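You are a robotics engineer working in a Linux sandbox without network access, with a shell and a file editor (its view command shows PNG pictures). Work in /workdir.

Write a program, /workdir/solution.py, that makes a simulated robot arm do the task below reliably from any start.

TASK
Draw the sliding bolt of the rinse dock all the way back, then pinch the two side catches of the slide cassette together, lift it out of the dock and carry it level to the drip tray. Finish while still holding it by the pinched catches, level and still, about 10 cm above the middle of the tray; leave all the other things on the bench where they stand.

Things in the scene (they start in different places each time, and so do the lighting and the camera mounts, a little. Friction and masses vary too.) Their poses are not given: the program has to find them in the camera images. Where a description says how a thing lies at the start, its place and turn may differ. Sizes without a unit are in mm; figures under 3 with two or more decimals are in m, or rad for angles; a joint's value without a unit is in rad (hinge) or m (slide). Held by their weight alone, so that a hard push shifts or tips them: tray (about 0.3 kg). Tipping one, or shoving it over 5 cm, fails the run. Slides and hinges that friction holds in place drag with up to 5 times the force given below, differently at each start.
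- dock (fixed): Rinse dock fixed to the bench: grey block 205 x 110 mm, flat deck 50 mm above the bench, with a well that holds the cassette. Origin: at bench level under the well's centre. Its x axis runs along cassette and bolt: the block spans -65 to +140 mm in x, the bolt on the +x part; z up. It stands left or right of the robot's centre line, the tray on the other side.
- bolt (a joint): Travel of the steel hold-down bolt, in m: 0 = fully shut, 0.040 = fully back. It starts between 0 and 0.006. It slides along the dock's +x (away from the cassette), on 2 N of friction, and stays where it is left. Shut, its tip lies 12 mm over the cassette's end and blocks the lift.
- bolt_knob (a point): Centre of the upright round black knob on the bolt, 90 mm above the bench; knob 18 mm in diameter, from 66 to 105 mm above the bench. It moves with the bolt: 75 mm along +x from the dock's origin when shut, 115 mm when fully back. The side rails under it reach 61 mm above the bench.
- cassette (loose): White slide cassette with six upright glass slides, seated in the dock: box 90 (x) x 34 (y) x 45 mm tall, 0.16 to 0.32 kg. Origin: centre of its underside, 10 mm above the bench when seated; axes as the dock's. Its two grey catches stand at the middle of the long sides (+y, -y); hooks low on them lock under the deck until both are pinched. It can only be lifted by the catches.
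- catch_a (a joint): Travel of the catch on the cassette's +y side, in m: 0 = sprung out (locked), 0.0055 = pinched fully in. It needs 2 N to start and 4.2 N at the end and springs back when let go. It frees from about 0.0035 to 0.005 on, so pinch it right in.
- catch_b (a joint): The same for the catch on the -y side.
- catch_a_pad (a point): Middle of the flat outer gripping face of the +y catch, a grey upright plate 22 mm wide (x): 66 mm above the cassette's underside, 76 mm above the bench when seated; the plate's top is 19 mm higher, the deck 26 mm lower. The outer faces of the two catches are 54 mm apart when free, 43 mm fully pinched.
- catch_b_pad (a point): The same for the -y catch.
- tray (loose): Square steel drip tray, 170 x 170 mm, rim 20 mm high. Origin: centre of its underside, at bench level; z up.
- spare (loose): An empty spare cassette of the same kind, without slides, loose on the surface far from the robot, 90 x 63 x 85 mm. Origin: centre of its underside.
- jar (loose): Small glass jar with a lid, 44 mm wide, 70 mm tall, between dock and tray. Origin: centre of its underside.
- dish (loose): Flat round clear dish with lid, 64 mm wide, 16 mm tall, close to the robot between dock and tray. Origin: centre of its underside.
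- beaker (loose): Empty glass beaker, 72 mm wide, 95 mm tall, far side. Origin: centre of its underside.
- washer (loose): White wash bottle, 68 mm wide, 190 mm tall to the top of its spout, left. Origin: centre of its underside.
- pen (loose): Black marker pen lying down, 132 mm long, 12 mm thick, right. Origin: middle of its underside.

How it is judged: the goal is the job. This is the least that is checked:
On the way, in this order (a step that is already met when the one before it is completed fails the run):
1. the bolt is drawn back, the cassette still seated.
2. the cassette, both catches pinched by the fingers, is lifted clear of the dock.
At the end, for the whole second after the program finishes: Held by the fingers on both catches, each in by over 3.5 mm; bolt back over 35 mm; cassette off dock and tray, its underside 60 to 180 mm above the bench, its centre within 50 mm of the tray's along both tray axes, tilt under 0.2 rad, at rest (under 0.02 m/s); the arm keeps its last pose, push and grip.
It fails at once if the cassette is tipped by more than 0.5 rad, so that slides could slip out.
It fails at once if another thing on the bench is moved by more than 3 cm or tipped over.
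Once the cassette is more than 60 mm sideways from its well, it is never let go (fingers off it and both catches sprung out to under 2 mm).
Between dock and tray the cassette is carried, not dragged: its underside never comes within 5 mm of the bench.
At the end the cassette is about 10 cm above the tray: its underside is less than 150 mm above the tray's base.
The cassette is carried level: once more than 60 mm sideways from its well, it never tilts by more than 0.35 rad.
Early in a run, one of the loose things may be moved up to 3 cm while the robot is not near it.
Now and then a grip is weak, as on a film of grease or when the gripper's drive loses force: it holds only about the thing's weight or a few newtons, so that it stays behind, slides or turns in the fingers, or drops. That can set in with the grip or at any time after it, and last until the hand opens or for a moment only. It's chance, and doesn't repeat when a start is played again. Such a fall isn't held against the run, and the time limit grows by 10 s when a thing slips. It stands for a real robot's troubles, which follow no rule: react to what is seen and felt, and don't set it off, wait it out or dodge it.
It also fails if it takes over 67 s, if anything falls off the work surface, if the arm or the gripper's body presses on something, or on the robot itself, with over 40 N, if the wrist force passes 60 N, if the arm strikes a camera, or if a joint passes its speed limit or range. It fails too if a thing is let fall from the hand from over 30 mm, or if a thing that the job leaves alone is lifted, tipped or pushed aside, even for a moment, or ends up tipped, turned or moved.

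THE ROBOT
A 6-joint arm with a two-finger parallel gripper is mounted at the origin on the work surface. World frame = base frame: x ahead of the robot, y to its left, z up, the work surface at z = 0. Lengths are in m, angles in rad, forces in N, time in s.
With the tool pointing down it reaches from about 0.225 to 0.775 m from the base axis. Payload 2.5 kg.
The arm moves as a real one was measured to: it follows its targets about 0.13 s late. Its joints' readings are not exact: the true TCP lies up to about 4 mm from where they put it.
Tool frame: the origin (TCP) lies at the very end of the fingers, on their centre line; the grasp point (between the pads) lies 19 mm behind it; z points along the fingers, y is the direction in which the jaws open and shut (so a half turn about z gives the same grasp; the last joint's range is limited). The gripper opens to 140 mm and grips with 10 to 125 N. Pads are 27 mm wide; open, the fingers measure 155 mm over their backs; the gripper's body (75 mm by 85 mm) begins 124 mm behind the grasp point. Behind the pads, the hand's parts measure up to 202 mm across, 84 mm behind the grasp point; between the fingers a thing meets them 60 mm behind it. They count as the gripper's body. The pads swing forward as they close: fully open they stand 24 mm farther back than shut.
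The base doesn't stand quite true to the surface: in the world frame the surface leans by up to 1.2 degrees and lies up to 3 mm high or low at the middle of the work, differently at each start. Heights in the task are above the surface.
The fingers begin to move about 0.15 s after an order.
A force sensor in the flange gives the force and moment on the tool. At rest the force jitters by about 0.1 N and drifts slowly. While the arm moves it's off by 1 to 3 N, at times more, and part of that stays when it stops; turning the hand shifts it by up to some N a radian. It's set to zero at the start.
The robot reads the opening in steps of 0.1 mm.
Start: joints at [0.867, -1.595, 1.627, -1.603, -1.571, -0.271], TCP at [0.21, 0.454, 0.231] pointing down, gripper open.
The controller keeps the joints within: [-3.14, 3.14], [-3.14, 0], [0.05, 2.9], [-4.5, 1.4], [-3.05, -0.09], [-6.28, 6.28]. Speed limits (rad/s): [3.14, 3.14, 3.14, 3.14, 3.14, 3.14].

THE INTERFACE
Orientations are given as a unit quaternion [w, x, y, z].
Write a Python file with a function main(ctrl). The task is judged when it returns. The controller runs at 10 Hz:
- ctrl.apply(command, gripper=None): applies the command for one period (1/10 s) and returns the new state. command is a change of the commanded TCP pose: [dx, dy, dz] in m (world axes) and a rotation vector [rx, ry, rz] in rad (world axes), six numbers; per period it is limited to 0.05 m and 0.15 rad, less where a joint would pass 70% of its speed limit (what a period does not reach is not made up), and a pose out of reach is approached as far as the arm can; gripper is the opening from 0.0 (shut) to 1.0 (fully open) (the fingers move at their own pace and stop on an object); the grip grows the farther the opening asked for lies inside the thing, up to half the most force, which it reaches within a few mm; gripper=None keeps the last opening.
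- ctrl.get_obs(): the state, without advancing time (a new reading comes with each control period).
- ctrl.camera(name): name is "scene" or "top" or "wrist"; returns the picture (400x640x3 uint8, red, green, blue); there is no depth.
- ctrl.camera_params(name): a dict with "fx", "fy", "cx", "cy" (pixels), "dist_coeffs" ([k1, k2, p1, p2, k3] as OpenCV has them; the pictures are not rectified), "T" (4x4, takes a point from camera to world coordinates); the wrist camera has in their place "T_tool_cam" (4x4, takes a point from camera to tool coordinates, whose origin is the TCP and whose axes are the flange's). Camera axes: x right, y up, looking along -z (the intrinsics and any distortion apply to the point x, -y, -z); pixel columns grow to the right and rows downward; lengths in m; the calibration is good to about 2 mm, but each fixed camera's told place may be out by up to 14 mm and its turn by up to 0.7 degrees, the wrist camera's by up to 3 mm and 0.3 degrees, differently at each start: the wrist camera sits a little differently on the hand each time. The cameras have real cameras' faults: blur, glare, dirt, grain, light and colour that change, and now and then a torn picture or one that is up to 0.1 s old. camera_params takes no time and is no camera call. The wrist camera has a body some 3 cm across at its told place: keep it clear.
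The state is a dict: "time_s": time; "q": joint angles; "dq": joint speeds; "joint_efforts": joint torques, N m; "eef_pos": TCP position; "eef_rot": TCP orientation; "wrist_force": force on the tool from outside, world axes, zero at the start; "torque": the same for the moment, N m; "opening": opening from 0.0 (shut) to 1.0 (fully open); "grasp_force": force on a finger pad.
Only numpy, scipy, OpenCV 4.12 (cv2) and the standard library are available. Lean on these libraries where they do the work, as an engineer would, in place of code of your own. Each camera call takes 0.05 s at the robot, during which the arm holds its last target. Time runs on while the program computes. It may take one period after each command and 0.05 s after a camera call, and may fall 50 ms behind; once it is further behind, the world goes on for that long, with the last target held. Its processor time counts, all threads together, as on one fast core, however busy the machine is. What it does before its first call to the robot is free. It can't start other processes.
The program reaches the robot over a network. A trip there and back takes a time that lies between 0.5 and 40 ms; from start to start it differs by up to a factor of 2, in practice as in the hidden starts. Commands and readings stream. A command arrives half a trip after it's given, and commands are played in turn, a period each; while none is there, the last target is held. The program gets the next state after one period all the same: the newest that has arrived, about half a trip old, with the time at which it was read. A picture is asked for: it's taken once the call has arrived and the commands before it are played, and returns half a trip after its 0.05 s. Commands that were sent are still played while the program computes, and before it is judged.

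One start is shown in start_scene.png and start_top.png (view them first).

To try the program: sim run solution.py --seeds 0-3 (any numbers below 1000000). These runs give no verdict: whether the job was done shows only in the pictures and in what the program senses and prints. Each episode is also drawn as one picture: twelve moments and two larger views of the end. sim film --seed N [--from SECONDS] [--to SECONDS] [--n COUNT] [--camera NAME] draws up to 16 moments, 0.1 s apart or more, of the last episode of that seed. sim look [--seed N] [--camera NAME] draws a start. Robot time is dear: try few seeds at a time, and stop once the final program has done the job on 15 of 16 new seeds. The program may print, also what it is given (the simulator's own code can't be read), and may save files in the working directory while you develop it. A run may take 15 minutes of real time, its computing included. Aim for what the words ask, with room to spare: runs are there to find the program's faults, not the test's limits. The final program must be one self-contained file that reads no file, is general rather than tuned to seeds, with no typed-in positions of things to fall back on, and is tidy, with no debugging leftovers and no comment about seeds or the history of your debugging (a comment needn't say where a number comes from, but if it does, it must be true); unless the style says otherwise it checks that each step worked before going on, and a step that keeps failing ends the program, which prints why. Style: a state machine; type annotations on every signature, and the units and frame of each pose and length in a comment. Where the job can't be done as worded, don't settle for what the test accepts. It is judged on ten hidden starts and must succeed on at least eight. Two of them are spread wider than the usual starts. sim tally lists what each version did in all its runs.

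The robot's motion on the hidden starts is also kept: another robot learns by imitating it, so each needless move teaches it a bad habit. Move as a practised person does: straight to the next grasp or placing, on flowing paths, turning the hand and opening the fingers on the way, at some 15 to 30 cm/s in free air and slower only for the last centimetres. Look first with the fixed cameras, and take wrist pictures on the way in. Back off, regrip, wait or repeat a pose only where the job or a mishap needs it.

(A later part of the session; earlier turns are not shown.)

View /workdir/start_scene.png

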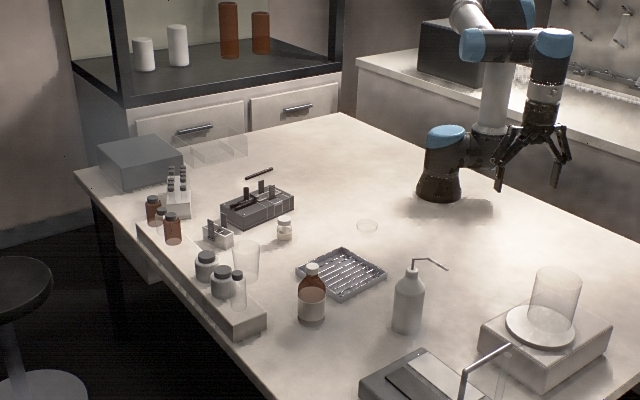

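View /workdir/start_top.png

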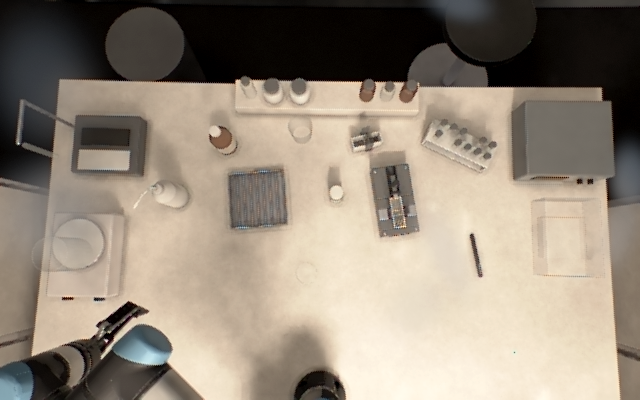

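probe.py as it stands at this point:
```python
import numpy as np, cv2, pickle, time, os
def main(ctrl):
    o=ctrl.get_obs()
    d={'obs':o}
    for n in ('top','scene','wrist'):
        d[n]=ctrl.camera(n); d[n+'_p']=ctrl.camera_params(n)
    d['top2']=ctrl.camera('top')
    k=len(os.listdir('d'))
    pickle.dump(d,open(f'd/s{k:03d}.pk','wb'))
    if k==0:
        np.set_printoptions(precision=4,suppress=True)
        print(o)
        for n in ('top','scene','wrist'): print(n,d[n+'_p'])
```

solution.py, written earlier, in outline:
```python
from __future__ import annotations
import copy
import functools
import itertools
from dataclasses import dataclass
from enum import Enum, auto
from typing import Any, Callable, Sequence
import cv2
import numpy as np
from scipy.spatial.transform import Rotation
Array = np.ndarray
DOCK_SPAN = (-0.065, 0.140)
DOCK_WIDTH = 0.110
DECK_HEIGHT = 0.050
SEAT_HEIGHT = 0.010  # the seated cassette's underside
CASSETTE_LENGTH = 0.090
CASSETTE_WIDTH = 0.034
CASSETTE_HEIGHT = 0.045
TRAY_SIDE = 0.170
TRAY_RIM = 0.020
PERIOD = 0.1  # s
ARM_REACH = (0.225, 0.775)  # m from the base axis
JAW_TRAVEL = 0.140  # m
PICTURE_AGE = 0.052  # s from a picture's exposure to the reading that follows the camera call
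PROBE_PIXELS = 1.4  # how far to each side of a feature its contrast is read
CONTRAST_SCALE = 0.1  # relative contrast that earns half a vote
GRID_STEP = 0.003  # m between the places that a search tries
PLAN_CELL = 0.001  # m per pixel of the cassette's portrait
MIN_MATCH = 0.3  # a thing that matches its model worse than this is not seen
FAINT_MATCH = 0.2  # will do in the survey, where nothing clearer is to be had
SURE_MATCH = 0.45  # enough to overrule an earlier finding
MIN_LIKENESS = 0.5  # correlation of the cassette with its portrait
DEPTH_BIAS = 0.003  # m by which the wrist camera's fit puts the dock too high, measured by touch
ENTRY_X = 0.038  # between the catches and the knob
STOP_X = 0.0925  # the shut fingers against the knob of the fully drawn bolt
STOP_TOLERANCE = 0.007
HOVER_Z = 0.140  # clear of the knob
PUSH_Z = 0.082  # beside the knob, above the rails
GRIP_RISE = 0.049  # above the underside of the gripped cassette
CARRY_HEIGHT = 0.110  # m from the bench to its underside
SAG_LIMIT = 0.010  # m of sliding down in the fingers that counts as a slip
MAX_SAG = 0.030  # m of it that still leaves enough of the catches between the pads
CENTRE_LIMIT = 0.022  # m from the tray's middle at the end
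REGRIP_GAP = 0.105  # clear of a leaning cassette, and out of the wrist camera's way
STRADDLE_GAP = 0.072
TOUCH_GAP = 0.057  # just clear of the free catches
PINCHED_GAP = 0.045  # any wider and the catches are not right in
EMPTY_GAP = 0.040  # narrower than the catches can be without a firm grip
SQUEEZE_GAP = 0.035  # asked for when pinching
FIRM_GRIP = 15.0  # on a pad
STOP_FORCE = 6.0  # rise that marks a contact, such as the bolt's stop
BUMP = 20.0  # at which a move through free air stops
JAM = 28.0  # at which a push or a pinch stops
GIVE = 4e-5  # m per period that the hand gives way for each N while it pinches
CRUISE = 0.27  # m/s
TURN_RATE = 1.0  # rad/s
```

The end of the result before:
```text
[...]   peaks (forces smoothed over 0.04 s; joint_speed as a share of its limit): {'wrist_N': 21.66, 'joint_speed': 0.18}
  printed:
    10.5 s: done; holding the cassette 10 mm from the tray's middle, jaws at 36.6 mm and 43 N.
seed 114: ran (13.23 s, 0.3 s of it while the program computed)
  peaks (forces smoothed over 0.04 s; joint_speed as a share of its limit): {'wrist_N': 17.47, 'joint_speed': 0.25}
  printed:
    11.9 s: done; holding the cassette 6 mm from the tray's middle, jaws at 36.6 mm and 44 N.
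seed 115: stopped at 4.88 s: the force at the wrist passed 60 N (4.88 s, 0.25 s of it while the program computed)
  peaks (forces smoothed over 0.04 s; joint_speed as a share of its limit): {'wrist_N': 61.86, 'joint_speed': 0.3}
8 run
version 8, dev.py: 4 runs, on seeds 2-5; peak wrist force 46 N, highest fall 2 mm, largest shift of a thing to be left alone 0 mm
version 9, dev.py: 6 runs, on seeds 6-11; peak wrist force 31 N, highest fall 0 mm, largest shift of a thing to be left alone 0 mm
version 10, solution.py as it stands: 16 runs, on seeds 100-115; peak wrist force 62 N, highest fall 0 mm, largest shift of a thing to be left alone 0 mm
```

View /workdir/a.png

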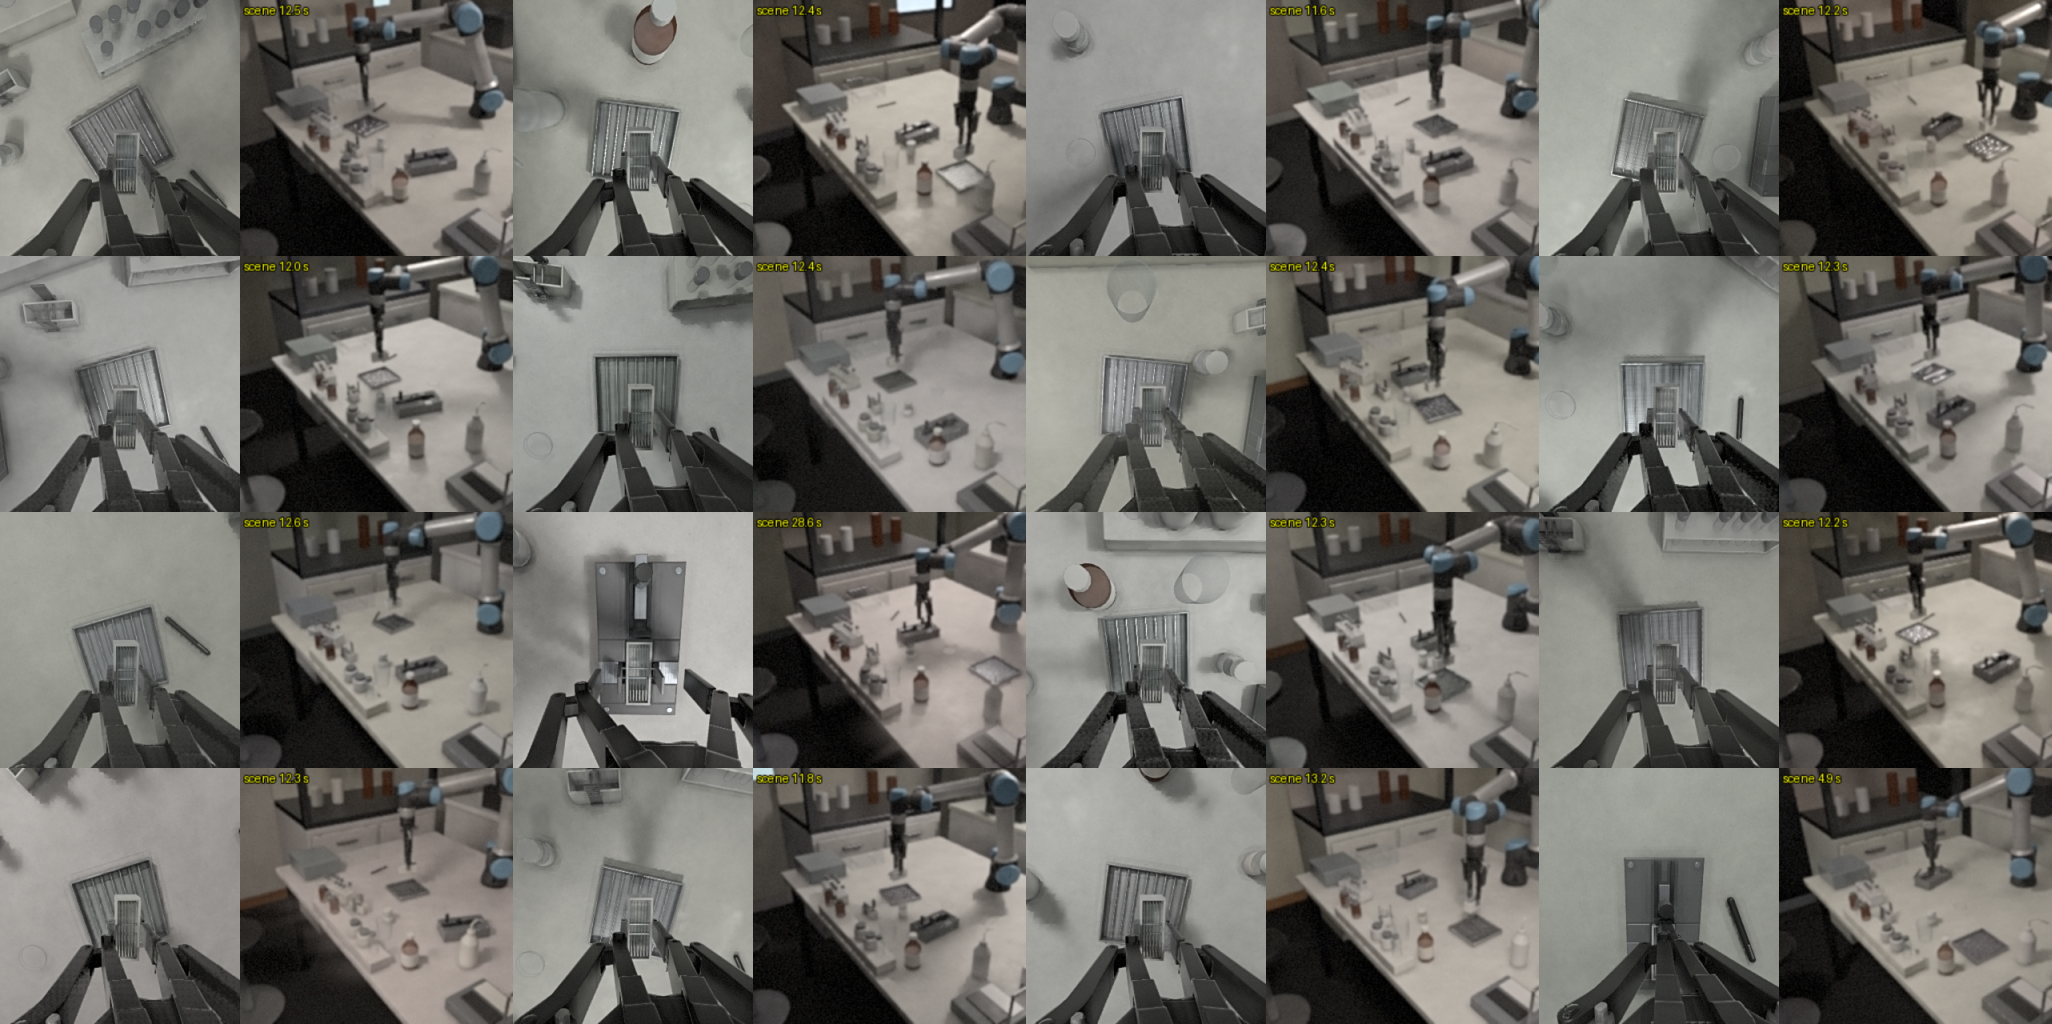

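```bash
cd /workdir; cat > tail2.py <<'E'
np.set_printoptions(precision=1,suppress=True,linewidth=200)
_main=main; _sd=Job.sight_dock; _fit=fit; _tick=Arm.tick; _fd=find_dock; _ft=find_tray
def sd(self,view,reach):
    global fit
    def f(*a,**k):
        r=_fit(*a,**k); print('%.1f dock'%self.arm.obs['time_s'],local(self.dock,r.pose)*1e3-[0,0,3,0],'z %.1f score %.2f hand'%(r.pose[2]*1e3-3,r.score),local(self.dock,view.hand)*1e3); return r
    fit=f; ok=_sd(self,view,reach); fit=_fit; global J; J=self; return ok
def tick(self,*a,**k):
    _tick(self,*a,**k)
    if np.linalg.norm(self.force)>13: print('  %.1f'%self.obs['time_s'],local(J.dock,self.target)[:3]*1e3,local(J.dock,self.pose)[:3]*1e3,self.force@spin(J.dock[3]),'gap %.1f %.0f'%(self.gap*1e3,self.obs['grasp_force']))
def find_dock(*a):
    r=_fd(*a); print('survey',r.pose*1e3,round(r.score,2)); return r
def find_tray(*a):
    r=_ft(*a); print('tray',r.pose*1e3,round(r.score,2)); return r
Job.sight_dock=sd; Arm.tick=tick
_db=Job.draw_bolt
def db(self):
    self.arm.ctrl.save(); return _db(self)
Job.draw_bolt=db
def main(c):
    global MAX_TRIES
    MAX_TRIES=TRIES; c=Rec(c)
    try: _main(c)
    finally: c.save()
E
(cat solution.py rec.py tail2.py; echo TRIES=1) > dev.py; sim run dev.py --seeds 109-111 | grep -v drawn; sim run dev.py --seeds 115-115
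```

```bash
cd /workdir; sim look --seed 112 --camera top
```

```text
seed 109: ran (13.11 s, 0.47 s of it while the program computed)
  peaks (forces smoothed over 0.04 s; joint_speed as a share of its limit): {'wrist_N': 29.44, 'joint_speed': 0.25}
  printed:
    tray [375.6 280.4   0.   -5.5] 0.74
    survey [ 411.  -201.3    0.  -133.1] 0.5
    2.9 dock [ 6.6 21.7  7.2 -8. ] z 7.2 score 0.61 hand [-54.3 178.7 231.2 363.8]
    3.5 dock [0.3 0.3 9.6 0. ] z 16.8 score 0.52 hand [  2.   50.1 192.9 131.2]
    4.1 dock [ 0.2 -3.5 -4.8 12. ] z 12.0 score 0.54 hand [ 37.3   1.  130.7   2.7]
    saved L/130_40251.pk
      5.8 [93.3 -0.  82. ] [90.  -0.1 82. ] [-18.8   2.8  11.9] gap 0.0 9
      5.9 [88.7 -0.1 82. ] [90.3 -0.2 81.9] [-25.5   3.4  16.9] gap 0.0 13
    7.0 dock [-1.1 -0.7 -6.  -4. ] z 6.0 score 0.67 hand [-2.1 -0.  60.  -0.2]
      7.7 [-2.5  0.1 60.3] [-2.3  0.6 59.5] [-2.7 13.3 16.9] gap 44.2 11
      7.8 [-2.6  0.5 61.3] [-2.3  1.7 59.9] [-3.6 21.3 21.4] gap 40.7 18
      7.9 [-2.3  1.7 61.5] [-2.3  2.  60.6] [-2.4 12.5 16.8] gap 37.7 37
    8.5 s: the closing fingers jammed; next: FETCH.
    Giving up after 1 tries at PINCH: the closing fingers jammed.
    saved L/131_40251.pk
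seed 110: ran (12.43 s, 0.51 s of it while the program computed)
  peaks (forces smoothed over 0.04 s; joint_speed as a share of its limit): {'wrist_N': 28.15, 'joint_speed': 0.24}
  printed:
    tray [606.2 224.4   0.   60.4] 0.65
    survey [ 415.1 -109.5    0.     6.5] 0.5
    2.5 dock [26.6  3.   1.2 -8. ] z 1.2 score 0.56 hand [-42.1 190.5 231.1 380.9]
    3.1 dock [ 0.  -2.2  0.   0. ] z 1.2 score 0.49 hand [ -4.8  64.7 196.4 137.1]
    3.7 dock [ 0.2 -2.3 -7.2  7. ] z -6.0 score 0.47 hand [ 37.5   1.5 131.5   2.4]
    saved L/129_38194.pk
      4.6 [78.2  0.  82. ] [64.5 -0.1 82. ] [-11.2   1.5   9.9] gap 0.0 5
      4.7 [83.4  0.  82. ] [73.4 -0.1 82.1] [-10.5   1.8  10.9] gap 0.0 5
      4.8 [85.5  0.  82. ] [79.8 -0.1 82.2] [-10.3   2.9  10.2] gap 0.0 5
      4.9 [86.8  0.  82. ] [83.4 -0.1 82.2] [-10.2   1.5  11.2] gap 0.0 5
      5.0 [88.1  0.  82. ] [85.4 -0.1 82.2] [-10.8   0.2  11.3] gap 0.0 5
      5.1 [89.4  0.  82. ] [86.9 -0.1 82.2] [-11.5   0.9  10.5] gap 0.0 5
      5.2 [90.7  0.  82. ] [88.2 -0.1 82.3] [-10.4   1.3  11.9] gap 0.0 5
      5.3 [92.  0. 82.] [89.5 -0.1 82.3] [-11.    0.8  10.5] gap 0.0 5
      5.4 [93.3  0.  82. ] [90.9 -0.1 82.2] [-11.3   0.7  10.8] gap 0.0 5
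      5.5 [94.6  0.  82. ] [91.9 -0.1 82.2] [-16.9   1.8  14.3] gap 0.0 8
      5.6 [90.6 -0.1 82.2] [92.1 -0.2 82.2] [-21.8   2.6  18.6] gap 0.0 11
    6.7 dock [-0.7  0.9  7.2  0. ] z 1.2 score 0.60 hand [-0.2 -0.  60.1 -0.1]
    11.1 s: done; holding the cassette 5 mm from the tray's middle, jaws at 36.5 mm and 41 N.
    saved L/132_38194.pk
seed 111: ran (12.28 s, 0.41 s of it while the program computed)
  peaks (forces smoothed over 0.04 s; joint_speed as a share of its limit): {'wrist_N': 38.56, 'joint_speed': 0.19}
  printed:
    tray [ 576.6 -317.6    0.   192. ] 0.78
    survey [405.4 197.6   0.  122.2] 0.56
    1.4 dock [ 1.1 18.8  0.  15. ] z 0.0 score 0.56 hand [-82.5 167.8 231.1 611.7]
    2.1 dock [ -0.7  -3.6  -4.8 -12. ] z -4.8 score 0.50 hand [ -2.5  47.4 195.6 199.5]
    2.7 dock [ 0.4  1.4  6.  11. ] z 1.2 score 0.55 hand [ 37.4   1.7 132.5   6.4]
    saved L/128_44049.pk
      3.6 [78.2 -0.  82. ] [62.8  0.  81.9] [-10.5  -1.2   8.1] gap 0.0 5
      3.7 [83.4 -0.  82. ] [71.9 -0.1 81.9] [-10.8  -2.1   8.5] gap 0.0 5
      3.8 [85.5 -0.  82. ] [78.7 -0.1 81.9] [-10.1  -1.8   8. ] gap 0.0 5
      3.9 [86.8 -0.  82. ] [82.7 -0.1 82. ] [-10.2  -1.8   8.5] gap 0.0 5
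      4.0 [88.1 -0.  82. ] [84.9 -0.1 82. ] [-10.3  -1.6   8. ] gap 0.0 5
      4.1 [89.4 -0.  82. ] [86.5 -0.1 82. ] [-10.6  -1.5   7.8] gap 0.0 5
      4.3 [92. -0. 82.] [89.1 -0.1 82. ] [-10.8  -1.3   7.8] gap 0.0 5
      4.4 [93.3 -0.  82. ] [90.4 -0.2 82. ] [-10.1  -1.5   8.2] gap 0.0 5
      4.5 [94.6 -0.  82. ] [91.7 -0.2 82. ] [-10.9  -1.8   8.6] gap 0.0 5
      4.6 [95.9 -0.  82. ] [92.9 -0.2 81.9] [-14.9  -2.2  11.1] gap 0.0 7
      4.7 [97.2 -0.  82. ] [93.3 -0.1 81.9] [-25.4  -3.5  18.5] gap 0.0 13
      4.8 [92.  -0.1 81.9] [93.5 -0.1 81.7] [-32.8  -3.3  23.9] gap 0.0 17
    5.9 dock [-0.1 -0.8  0.   0. ] z 1.2 score 0.73 hand [ 1.2  0.  60.1  0.2]
      6.7 [ 0.8  0.  61. ] [ 0.8  0.2 60. ] [-2.5  2.4 17.8] gap 40.7 18
      6.8 [ 0.8  0.  61.7] [ 0.8  0.3 60.7] [-2.4  1.2 17.3] gap 37.7 38
    10.9 s: done; holding the cassette 10 mm from the tray's middle, jaws at 36.6 mm and 43 N.
    saved L/133_44049.pk
3 run
seed 115: stopped at 4.95 s: the force at the wrist passed 60 N (4.95 s, 0.38 s of it while the program computed)
  peaks (forces smoothed over 0.04 s; joint_speed as a share of its limit): {'wrist_N': 62.51, 'joint_speed': 0.3}
  printed:
    tray [604.6 321.8   0.  -61.5] 0.73
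    survey [ 342.6 -333.1    0.   257.8] 0.58
    3.1 dock [11.4 -7.4 -7.2  8. ] z -7.2 score 0.59 hand [ 47.4 202.5 231.2 223.9]
    3.8 dock [ 0.1  2.5  0.  -8. ] z -7.2 score 0.62 hand [ 35.9  75.1 201.2  74.4]
    4.3 dock [-0.8 -0.1 -2.4  4. ] z -9.6 score 0.61 hand [ 38.    0.8 130.7   2.6]
    saved L/134_40084.pk
seed 115 drawn, picture: /workdir/pics/film_65_115.png
1 run
```

```text
picture: /workdir/pics/look_1.png
```

```bash
cd /workdir; sim film --seed 115 --from 4.4 --to 5 --n 6 --camera wrist; sim film --seed 115 --from 4.6 --to 5 --n 4 --camera scene; python3 - <<'E'
import pickle,numpy as np,cv2
np.set_printoptions(precision=1,suppress=True,linewidth=200)
d=pickle.load(open('L/134_40084.pk','rb'))
for c,g,o in d['log'][-12:]: print(round(o['time_s'],2),c[:3]*1e3,o['eef_pos']*1e3,o['wrist_force'])
o=[]
for f in ('L/134_40084.pk','L/131_40251.pk'):
  for p in [p for p in pickle.load(open(f,'rb'))['pics'] if p[0]=='wrist'][:2]:
    from solution import *
    im=p[1]; o.append(im[:,:,::-1])
cv2.imwrite('a.png',np.vstack([np.hstack(o[:2]),np.hstack(o[2:])]))
E
```

View /workdir/pics/film_65_115.png

View /workdir/a.png

View /workdir/pics/look_1.png

```text
picture: /workdir/pics/part_4_115.png
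picture: /workdir/pics/part_5_115.png
3.39 [  6.9 -26.6  -8.6] [ 347.1 -172.9  228. ] [1.3 4.  1.8]
3.49 [  7.9 -26.9 -12.7] [ 353.3 -197.   221.8] [0.1 2.2 0.7]
3.59 [  8.4 -26.7 -15.6] [ 360.6 -223.1  211.3] [1.  0.5 2.2]
3.69 [  7.9 -24.1 -16.5] [ 368.6 -249.7  197.6] [-1.2  0.8  0.4]
3.87 [  6.2 -19.1 -15.2] [ 378.9 -283.8  175.3] [0.6 1.7 1.4]
3.97 [  3.8 -12.3 -13. ] [ 383.8 -298.3  164.8] [1.2 1.  2.1]
4.07 [  1.4  -5.5 -12.1] [ 388.  -312.   151.7] [ 0.9  1.3 -0. ]
4.17 [  0.1  -0.7 -11.7] [ 390.4 -320.6  139.1] [ 1.2  0.5 -0.3]
4.27 [ -0.    0.1 -11.3] [ 391.4 -324.2  127.1] [1.4 1.9 0. ]
4.45 [ -0.1  -0.  -11.8] [ 391.6 -325.2  110.9] [0.1 1.4 1.6]
4.55 [ -0.3  -0.1 -11.5] [ 391.8 -325.4  102.8] [0.7 1.6 2. ]
4.65 [-0.3 -0.1 -8.7] [ 391.5 -325.5   92.2] [ 1.9  2.1 -0.1]
```

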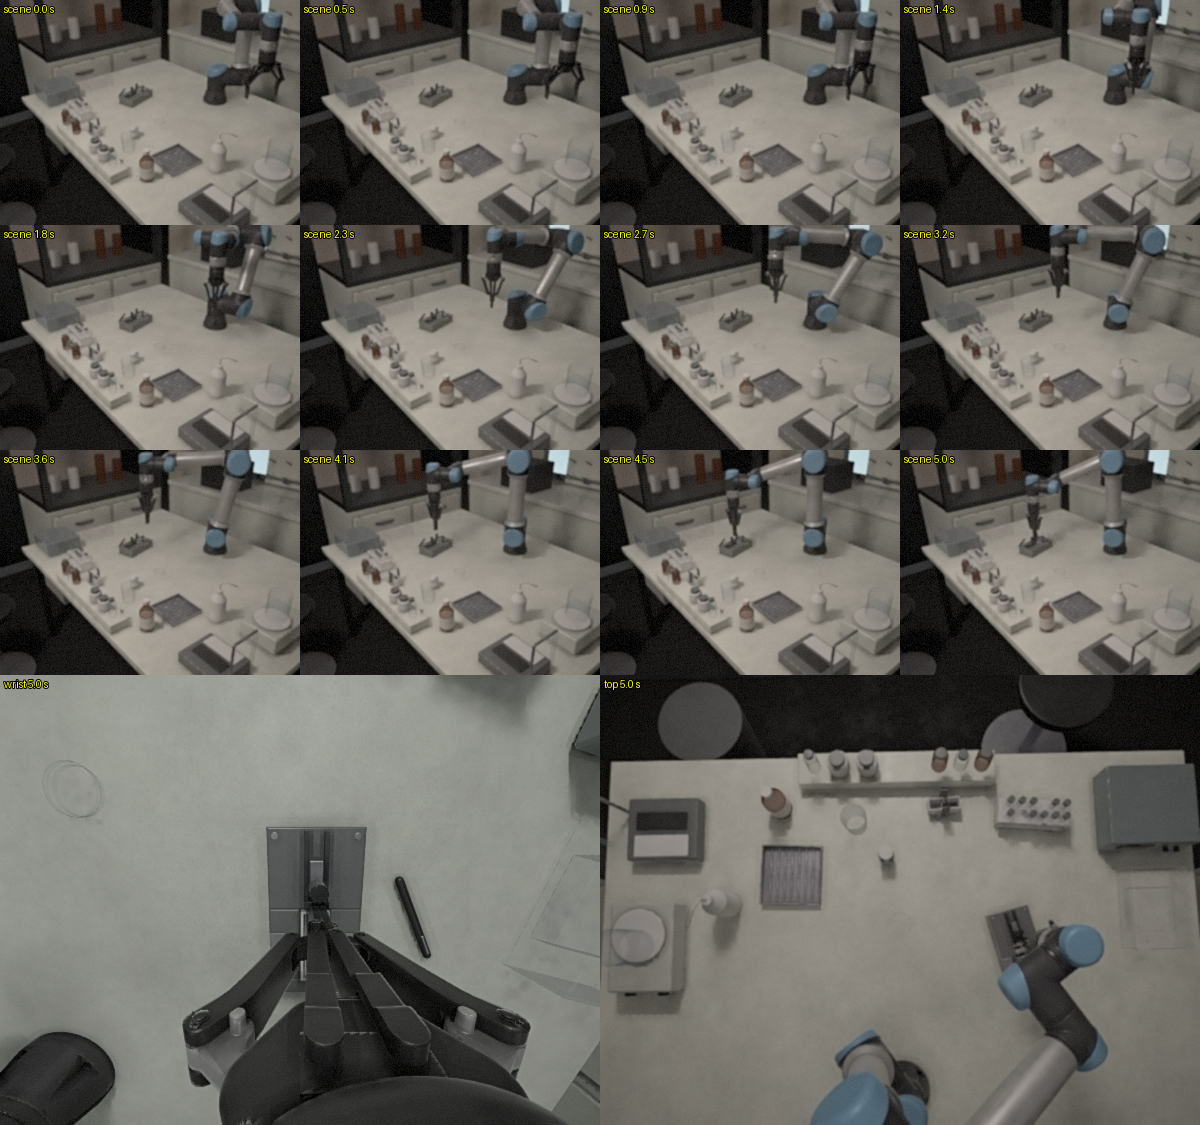

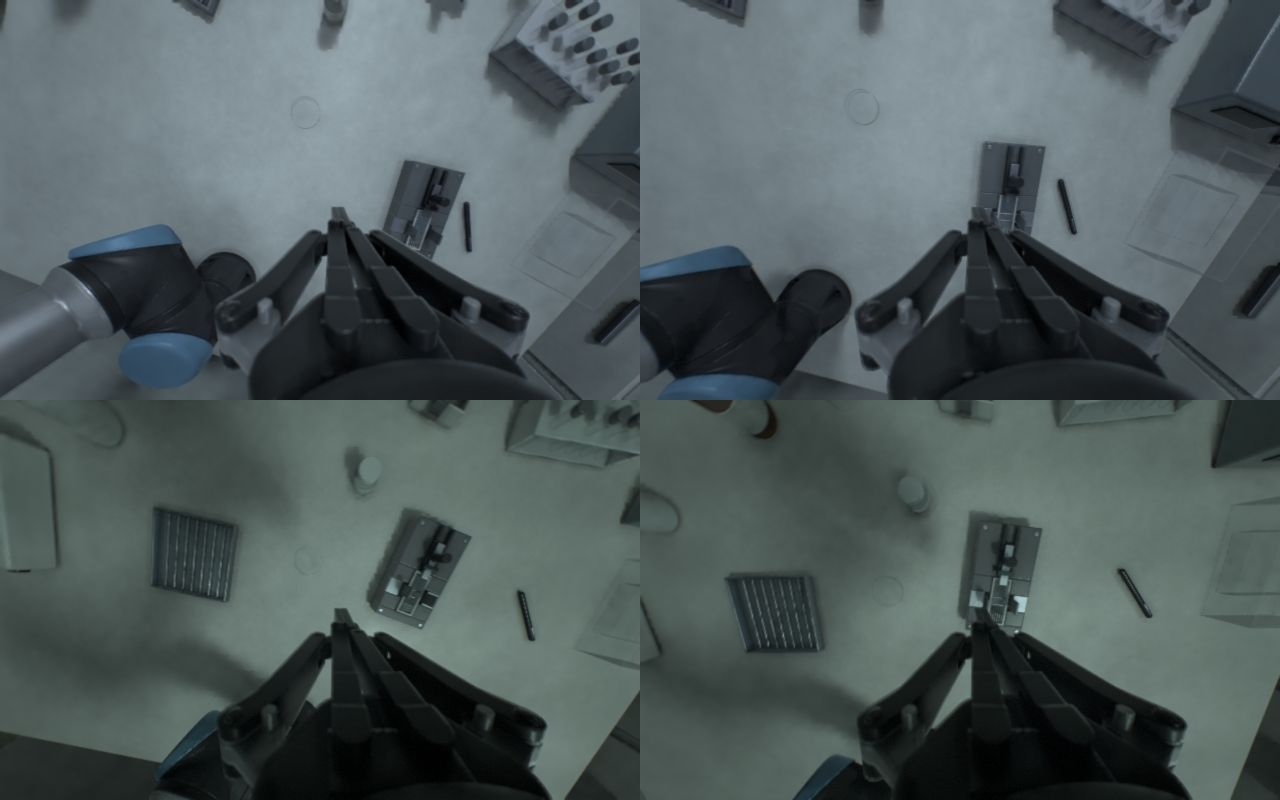

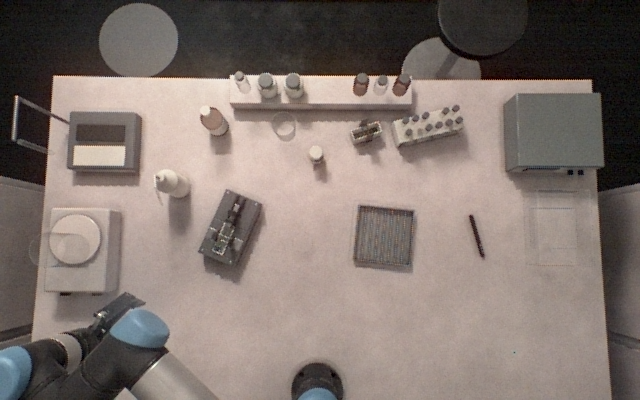

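```bash
cd /workdir; cat > t6.py <<'E'
from solution import *
import pickle
np.set_printoptions(precision=1,suppress=True)
# side elevation of the plane y=+14mm / -14mm from oblique wrist views
out=[]
for f,g in (('L/103_40740.pk',[.584,.202,.004,-.326]),('L/105_41055.pk',[.537,.279,0,-.335])):
    d=pickle.load(open(f,'rb')); par=d['par']['wrist']; w=[p for p in d['pics'] if p[0]=='wrist']
    v=WristView(w[3][1],par,tool_matrix(w[3][3]),.07); dock=fit(v,dock_model,np.array(g),.02,(-.03,0,.03),True,3).pose-[0,0,.003,0]
    for p in w[-3:-2]:
        u=1-.052/(p[3]['time_s']-p[2]['time_s']); v=WristView(p[1],par,tool_matrix(p[2])*(1-u)+u*tool_matrix(p[3]),.04)
        r=fit(v,dock_model,dock,.02,(0,),False,3); print(r.score,local(r.pose,np.append(v.eye,0))*1e3); y=np.sign(local(r.pose,np.append(v.eye,0))[1])*.014
        X,Z=np.meshgrid(np.arange(20,145,.15),np.arange(115,40,-.15)); P=np.dstack([X/1e3,X*0+y,Z/1e3])@spin(r.pose[3]).T+r.pose[:3]
        im=cv2.remap(p[1][:,:,::-1],v.project(P),None,cv2.INTER_CUBIC); im=np.clip(im*(240/np.percentile(im,97)),0,255).astype(np.uint8)
        for z in range(50,115,10): k=int((115-z)/.15); cv2.line(im,(0,k),(830,k),(0,0,255),1); cv2.putText(im,str(z),(0,k),0,.5,(0,0,255))
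        for x in range(30,145,10): cv2.putText(im,str(x),(int((x-20)/.15)-8,495),0,.4,(0,0,255))
        out.append(im)
cv2.imwrite('a.png',np.hstack(out))
E
python3 t6.py; python3 -c "
import cv2
i=cv2.imread('pics/film_65_115.png'); cv2.imwrite('b.png',cv2.resize(i[815:965,245:395],None,fx=6,fy=6,interpolation=cv2.INTER_CUBIC))"
```

View /workdir/a.png

View /workdir/b.png

```text
0.11776198349989854 [  96.5 -132.   381.4  310. ]
0.19414148702249898 [ 113.4 -221.3  384.3  291. ]
```

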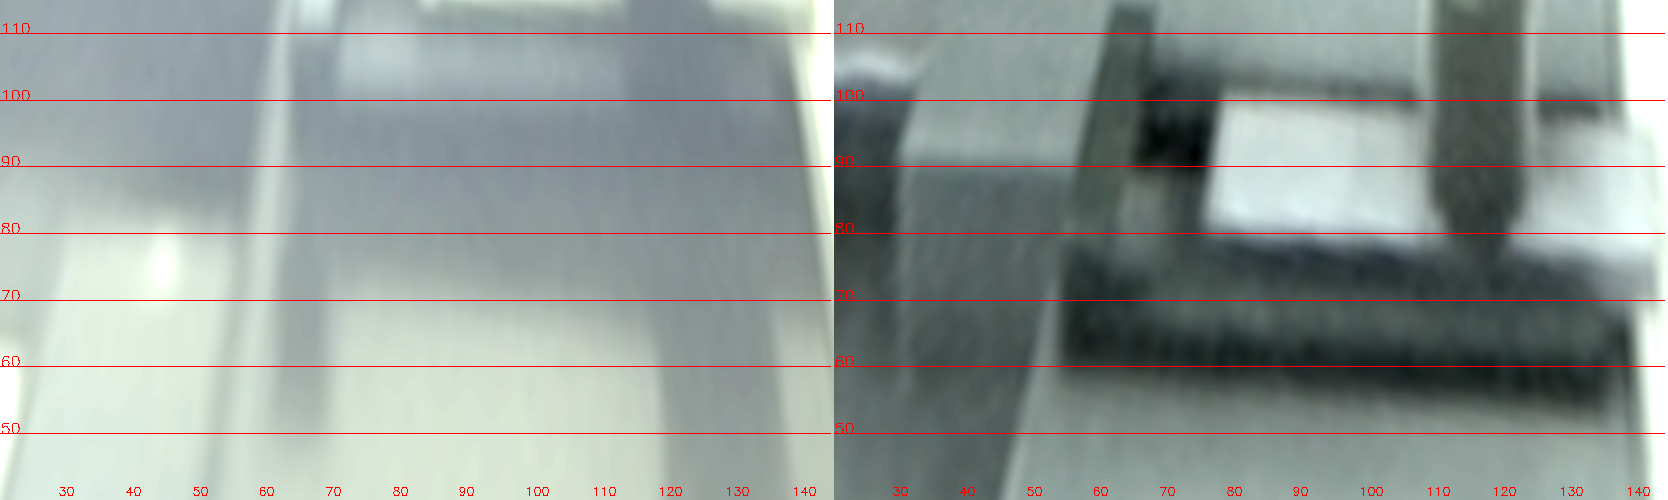

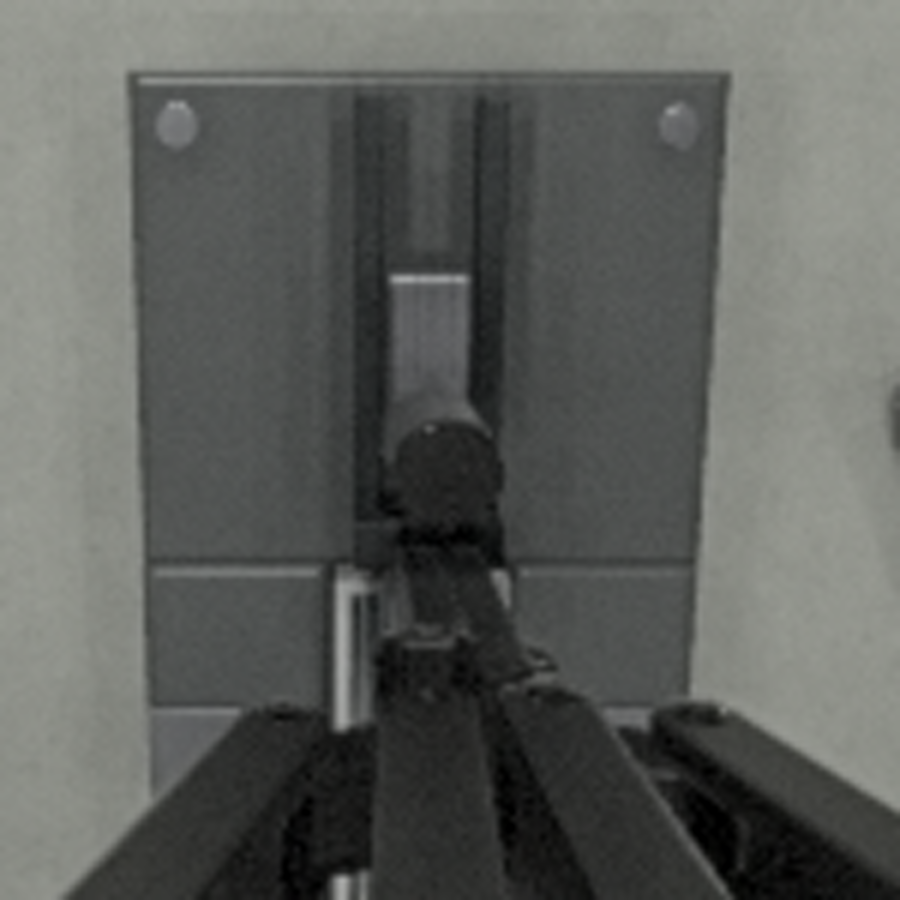

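```bash
cd /workdir; (cat solution.py rec.py; cat <<'E'
np.set_printoptions(precision=1,suppress=True,linewidth=200)
def main(c):
    c=Rec(c); j=Job(c); j.survey(); arm=j.arm; arm.gap_order=0
    def go(p): arm.travel(p); arm.play(arm.time_left+.3)
    def look(r):
        v=arm.wrist_view(); j.sight_dock(v,r); print('hand z %.0f dock z %.1f'%(v.hand[2]*1e3,j.dock[2]*1e3))
    def touch(x,y,z0):
        go(shifted(j.dock,x,y,z0)); arm.tare(); arm.aim(shifted(j.dock,x,y,z0-.035),3,ramp=.1); arm.play(3,lambda:arm.force[2]>3); z=arm.pose[2]; arm.halt(); arm.aim(shifted(j.dock,x,y,.11),.6); arm.play(.6); return z*1e3
    go(shifted(j.dock,.038,0,.22)); look(.048); go(shifted(j.dock,.038,0,.13)); look(.012)
    print('bridge',touch(.044,0,.092)); go(shifted(j.dock,.07,.038,.11)); print('deck-50',touch(.07,.038,.07)-50)
    arm.gap_order=.072; go(shifted(j.dock,0,0,.11)); look(.012); c.save()
E
) > probe4.py; sim run probe4.py --seeds 115-115;  sim run probe4.py --seeds 109-110
```

```text
seed 115: stopped at 12.23 s: the force at the wrist passed 60 N (12.23 s, 0.34 s of it while the program computed)
  peaks (forces smoothed over 0.04 s; joint_speed as a share of its limit): {'wrist_N': 63.2, 'joint_speed': 0.3}
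  printed:
    hand z 220 dock z -6.0
    hand z 124 dock z -7.2
    bridge 75.82646210952643
    deck-50 3.535983613743788
seed 115 drawn, picture: /workdir/pics/film_66_115.png
1 run
seed 109: ran (16.22 s, 0.32 s of it while the program computed)
  peaks (forces smoothed over 0.04 s; joint_speed as a share of its limit): {'wrist_N': 36.76, 'joint_speed': 0.25}
  printed:
    hand z 220 dock z 13.2
    hand z 143 dock z 10.8
    bridge 79.99388769139257
    deck-50 7.313217677659473
    hand z 121 dock z 7.2
    saved L/136_40251.pk
seed 110: ran (15.69 s, 0.35 s of it while the program computed)
  peaks (forces smoothed over 0.04 s; joint_speed as a share of its limit): {'wrist_N': 36.46, 'joint_speed': 0.24}
  printed:
    hand z 220 dock z 2.4
    hand z 132 dock z 3.6
    bridge 73.25372983119996
    deck-50 1.9223644861970541
    hand z 114 dock z -1.2
    saved L/135_38194.pk
seed 109 drawn, picture: /workdir/pics/film_68_109.png
seed 110 drawn, picture: /workdir/pics/film_68_110.png
2 run
```

```bash
cd /workdir; sim run probe.py --seeds 109-110 | grep -c ran; sim run probe.py --seeds 115-115 | grep -c ran; cat > t7.py <<'E'
from solution import *
import pickle,glob
np.set_printoptions(precision=1,suppress=True)
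def finger_model(eye):
    z,x,a,b=.024,.0125,.070,.0775
    return Probes.join([l for s in(-1,1) for l in (
      Probes.line((-x,s*a,z),(x,s*a,z),(0,-s,0),Mark.STEP,12),
      Probes.line((x,s*a,z),(x,s*b,z),(1,0,0),Mark.STEP,6),
      Probes.line((x,s*b,z),(x,s*b,z+.035),(0,s,0),Mark.STEP,6),
      Probes.line((-x,s*a,z),(-x,s*a,z+.025),(-1,0,0),Mark.STEP,6))])
K={42116:'0 over2.4 y-1 z~0',41378:'1 1.6 y+1 z~0',40740:'2 2.0 y-1',39919:'3 -2.2 y-1',41055:'4 1.1 y-1',40790:'5 -2.6 y-1.3',44865:'6 1.5 y-2',37671:'7 -1.1 y0',43787:'8 1.0 y0',42962:'9 -.75 y-2',45185:'10 2.55 y1',39042:'11 2.6 y-3',40251:'109 -2.5 z+1',38194:'110 -.5 z-1',40084:'115 z-11'}
out=[]
for f in sorted(glob.glob('d/s*.pk')):
    d=pickle.load(open(f,'rb')); v=WristView(d['wrist'],d['wrist_p'],tool_matrix(d['obs']),.14)
    r=fit(v,finger_model,v.hand,.009,(0,),True,3); print(local(v.hand,r.pose)*1e3,round(r.score,2),K.get(int(d['top_p']['T'][0,3]*1e5)),d['wrist_p']['fx'])
    p=finger_model(0); uv=v.project(p.points@spin(r.pose[3]).T+r.pose[:3]); im=d['wrist'][200:265,240:450,::-1]; im=cv2.resize(np.clip(im*(230/np.percentile(im,95)),0,255).astype(np.uint8),None,fx=3,fy=3,interpolation=cv2.INTER_CUBIC)
    for u in uv: cv2.circle(im,tuple(((u-[240,200]+.5)*3).astype(int).tolist()),1,(0,0,255),-1)
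    out.append(im)
cv2.imwrite('a.png',np.vstack([np.hstack(out[i:i+3]) for i in range(0,15,3)]))
E
python3 t7.py
```

View /workdir/a.png

```text
2
1
[-1.  -1.9  2.4  4. ] 0.8 0 over2.4 y-1 z~0 195.18666666666664
[ 0.9 -1.1  3.6  0. ] 0.85 3 -2.2 y-1 195.18666666666664
[-0.7  0.8  2.4  0. ] 0.77 1 1.6 y+1 z~0 195.18666666666664
[ 1.5 -1.3  0.   4. ] 0.84 4 1.1 y-1 195.18666666666664
[-1.5 -1.5  1.2  0. ] 0.78 2 2.0 y-1 195.18666666666664
[ 2.9 -2.   1.2 -4. ] 0.84 5 -2.6 y-1.3 195.18666666666664
[ 0.1 -0.1  2.4  0. ] 0.82 8 1.0 y0 195.18666666666664
[ 0.6 -0.3  2.4  4. ] 0.84 7 -1.1 y0 195.18666666666664
[ 0.4 -2.   3.6  4. ] 0.85 6 1.5 y-2 195.18666666666664
[ -1.9  -3.    2.4 -12. ] 0.75 11 2.6 y-3 195.18666666666664
[ 0.4 -2.5  2.4 -4. ] 0.78 9 -.75 y-2 195.18666666666664
[-0.9  0.9  0.   4. ] 0.86 10 2.55 y1 195.18666666666664
[-0.5 -1.1  3.6  0. ] 0.84 110 -.5 z-1 195.18666666666664
[ 1.7 -3.9  2.4 -4. ] 0.78 109 -2.5 z+1 195.18666666666664
[ 2.3 -0.8 -1.2  0. ] 0.84 115 z-11 195.18666666666664
```

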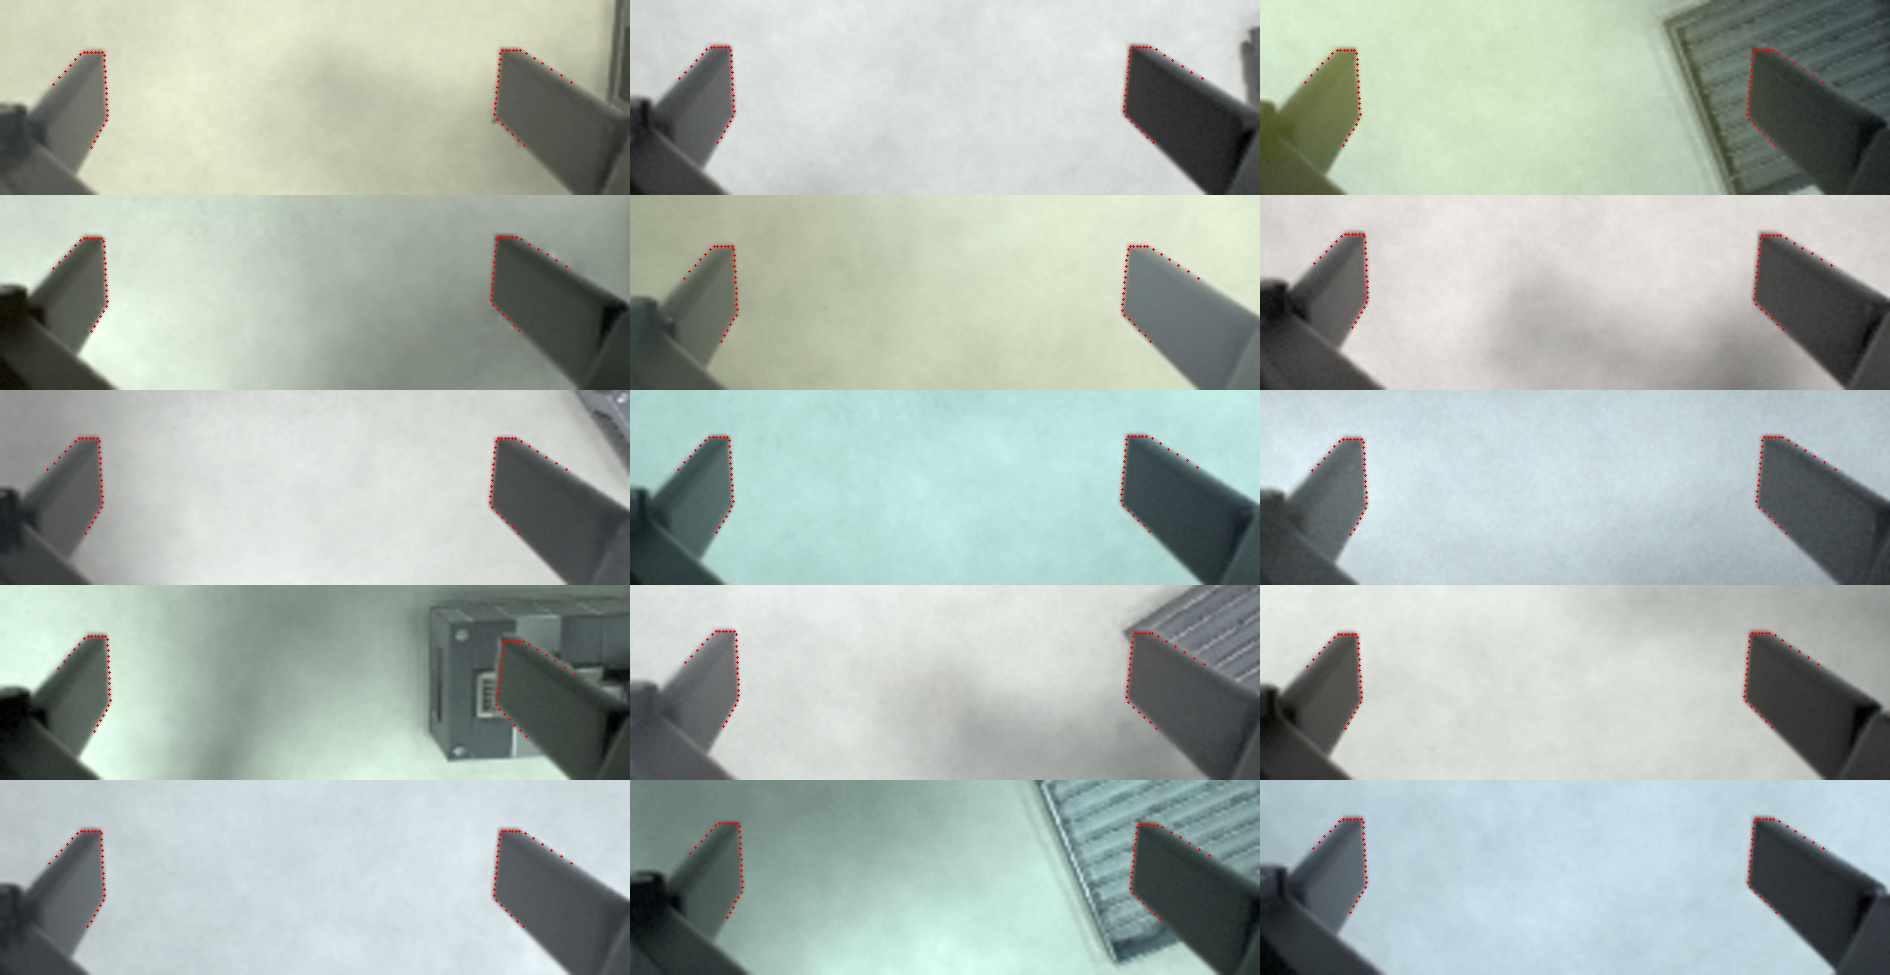

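```bash
cd /workdir; cat > t8.py <<'E'
from solution import *
import solution as S
import pickle
np.set_printoptions(precision=1,suppress=True,linewidth=200)
out=[]
for f,ks,g,tz in (('L/134_40084.pk',(1,2),[.355,-.335,0,.26],3.5),('L/136_40251.pk',(0,1,2),[.42,-.18,0.01,-.135],7.3),('L/135_38194.pk',(0,1,2),[.442,-.11,0,0],1.9)):
    d=pickle.load(open(f,'rb')); par=d['par']['wrist']; w=[p for p in d['pics'] if p[0]=='wrist']
    for k in ks:
        p=w[k]; u=1-.052/(p[3]['time_s']-p[2]['time_s']); v=WristView(p[1],par,tool_matrix(p[2])*(1-u)+u*tool_matrix(p[3]),p[3]['opening']*.14); m=v.without_hand()
        r=fit(m,dock_model,np.array(g),.03,(-.03,0,.03),True,3); sight=(v.eye-r.pose[:3])/(v.eye[2]-r.pose[2])
        print(f,k,'true',tz,'fit',r.pose*1e3,[int(100*fit(m,dock_model,r.pose+[*(sight*(z-r.pose[2])),0],.003).score) for z in np.arange(-.012,.021,.004)])
        pr=dock_model(local(r.pose,np.append(v.eye,0))[:3]); uv=v.project(pr.points@spin(r.pose[3]).T+r.pose[:3]); c=uv.mean(0).astype(int)-[50,75]
        im=p[1][c[1]:c[1]+120,c[0]:c[0]+100,::-1]; im=cv2.resize(np.clip(im*(230/np.percentile(im,95)),0,255).astype(np.uint8),None,fx=7,fy=7,interpolation=cv2.INTER_CUBIC)
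        for q in uv: cv2.circle(im,tuple(((q-c+.5)*7).astype(int).tolist()),2,(0,0,255),-1)
        out.append(im)
cv2.imwrite('a.png',np.hstack([out[1],out[3],out[6]]))
E
python3 t8.py
```

View /workdir/a.png

```text
L/134_40084.pk 1 true 3.5 fit [ 355.1 -334.8   -3.6  260. ] [60, 61, 62, 61, 60, 57, 52, 47, 44]
L/134_40084.pk 2 true 3.5 fit [ 354.  -334.9   -4.8  256. ] [57, 60, 61, 59, 54, 48, 34, 31, 27]
L/136_40251.pk 0 true 7.3 fit [ 420.6 -184.6   16.  -129. ] [38, 41, 45, 47, 50, 52, 54, 55, 55]
L/136_40251.pk 1 true 7.3 fit [ 420.4 -184.4   12.4 -125. ] [22, 25, 33, 40, 45, 49, 53, 52, 47]
L/136_40251.pk 2 true 7.3 fit [ 419.2 -184.2   10.  -131. ] [31, 31, 35, 47, 59, 65, 64, 54, 39]
L/135_38194.pk 0 true 1.9 fit [ 441.5 -109.     3.6   12. ] [43, 48, 53, 55, 56, 55, 52, 50, 45]
L/135_38194.pk 1 true 1.9 fit [ 442.3 -109.6    6.    16. ] [33, 39, 44, 47, 48, 48, 42, 34, 27]
L/135_38194.pk 2 true 1.9 fit [ 441.2 -109.8    3.6   16. ] [29, 31, 44, 54, 55, 49, 34, 31, 25]
```

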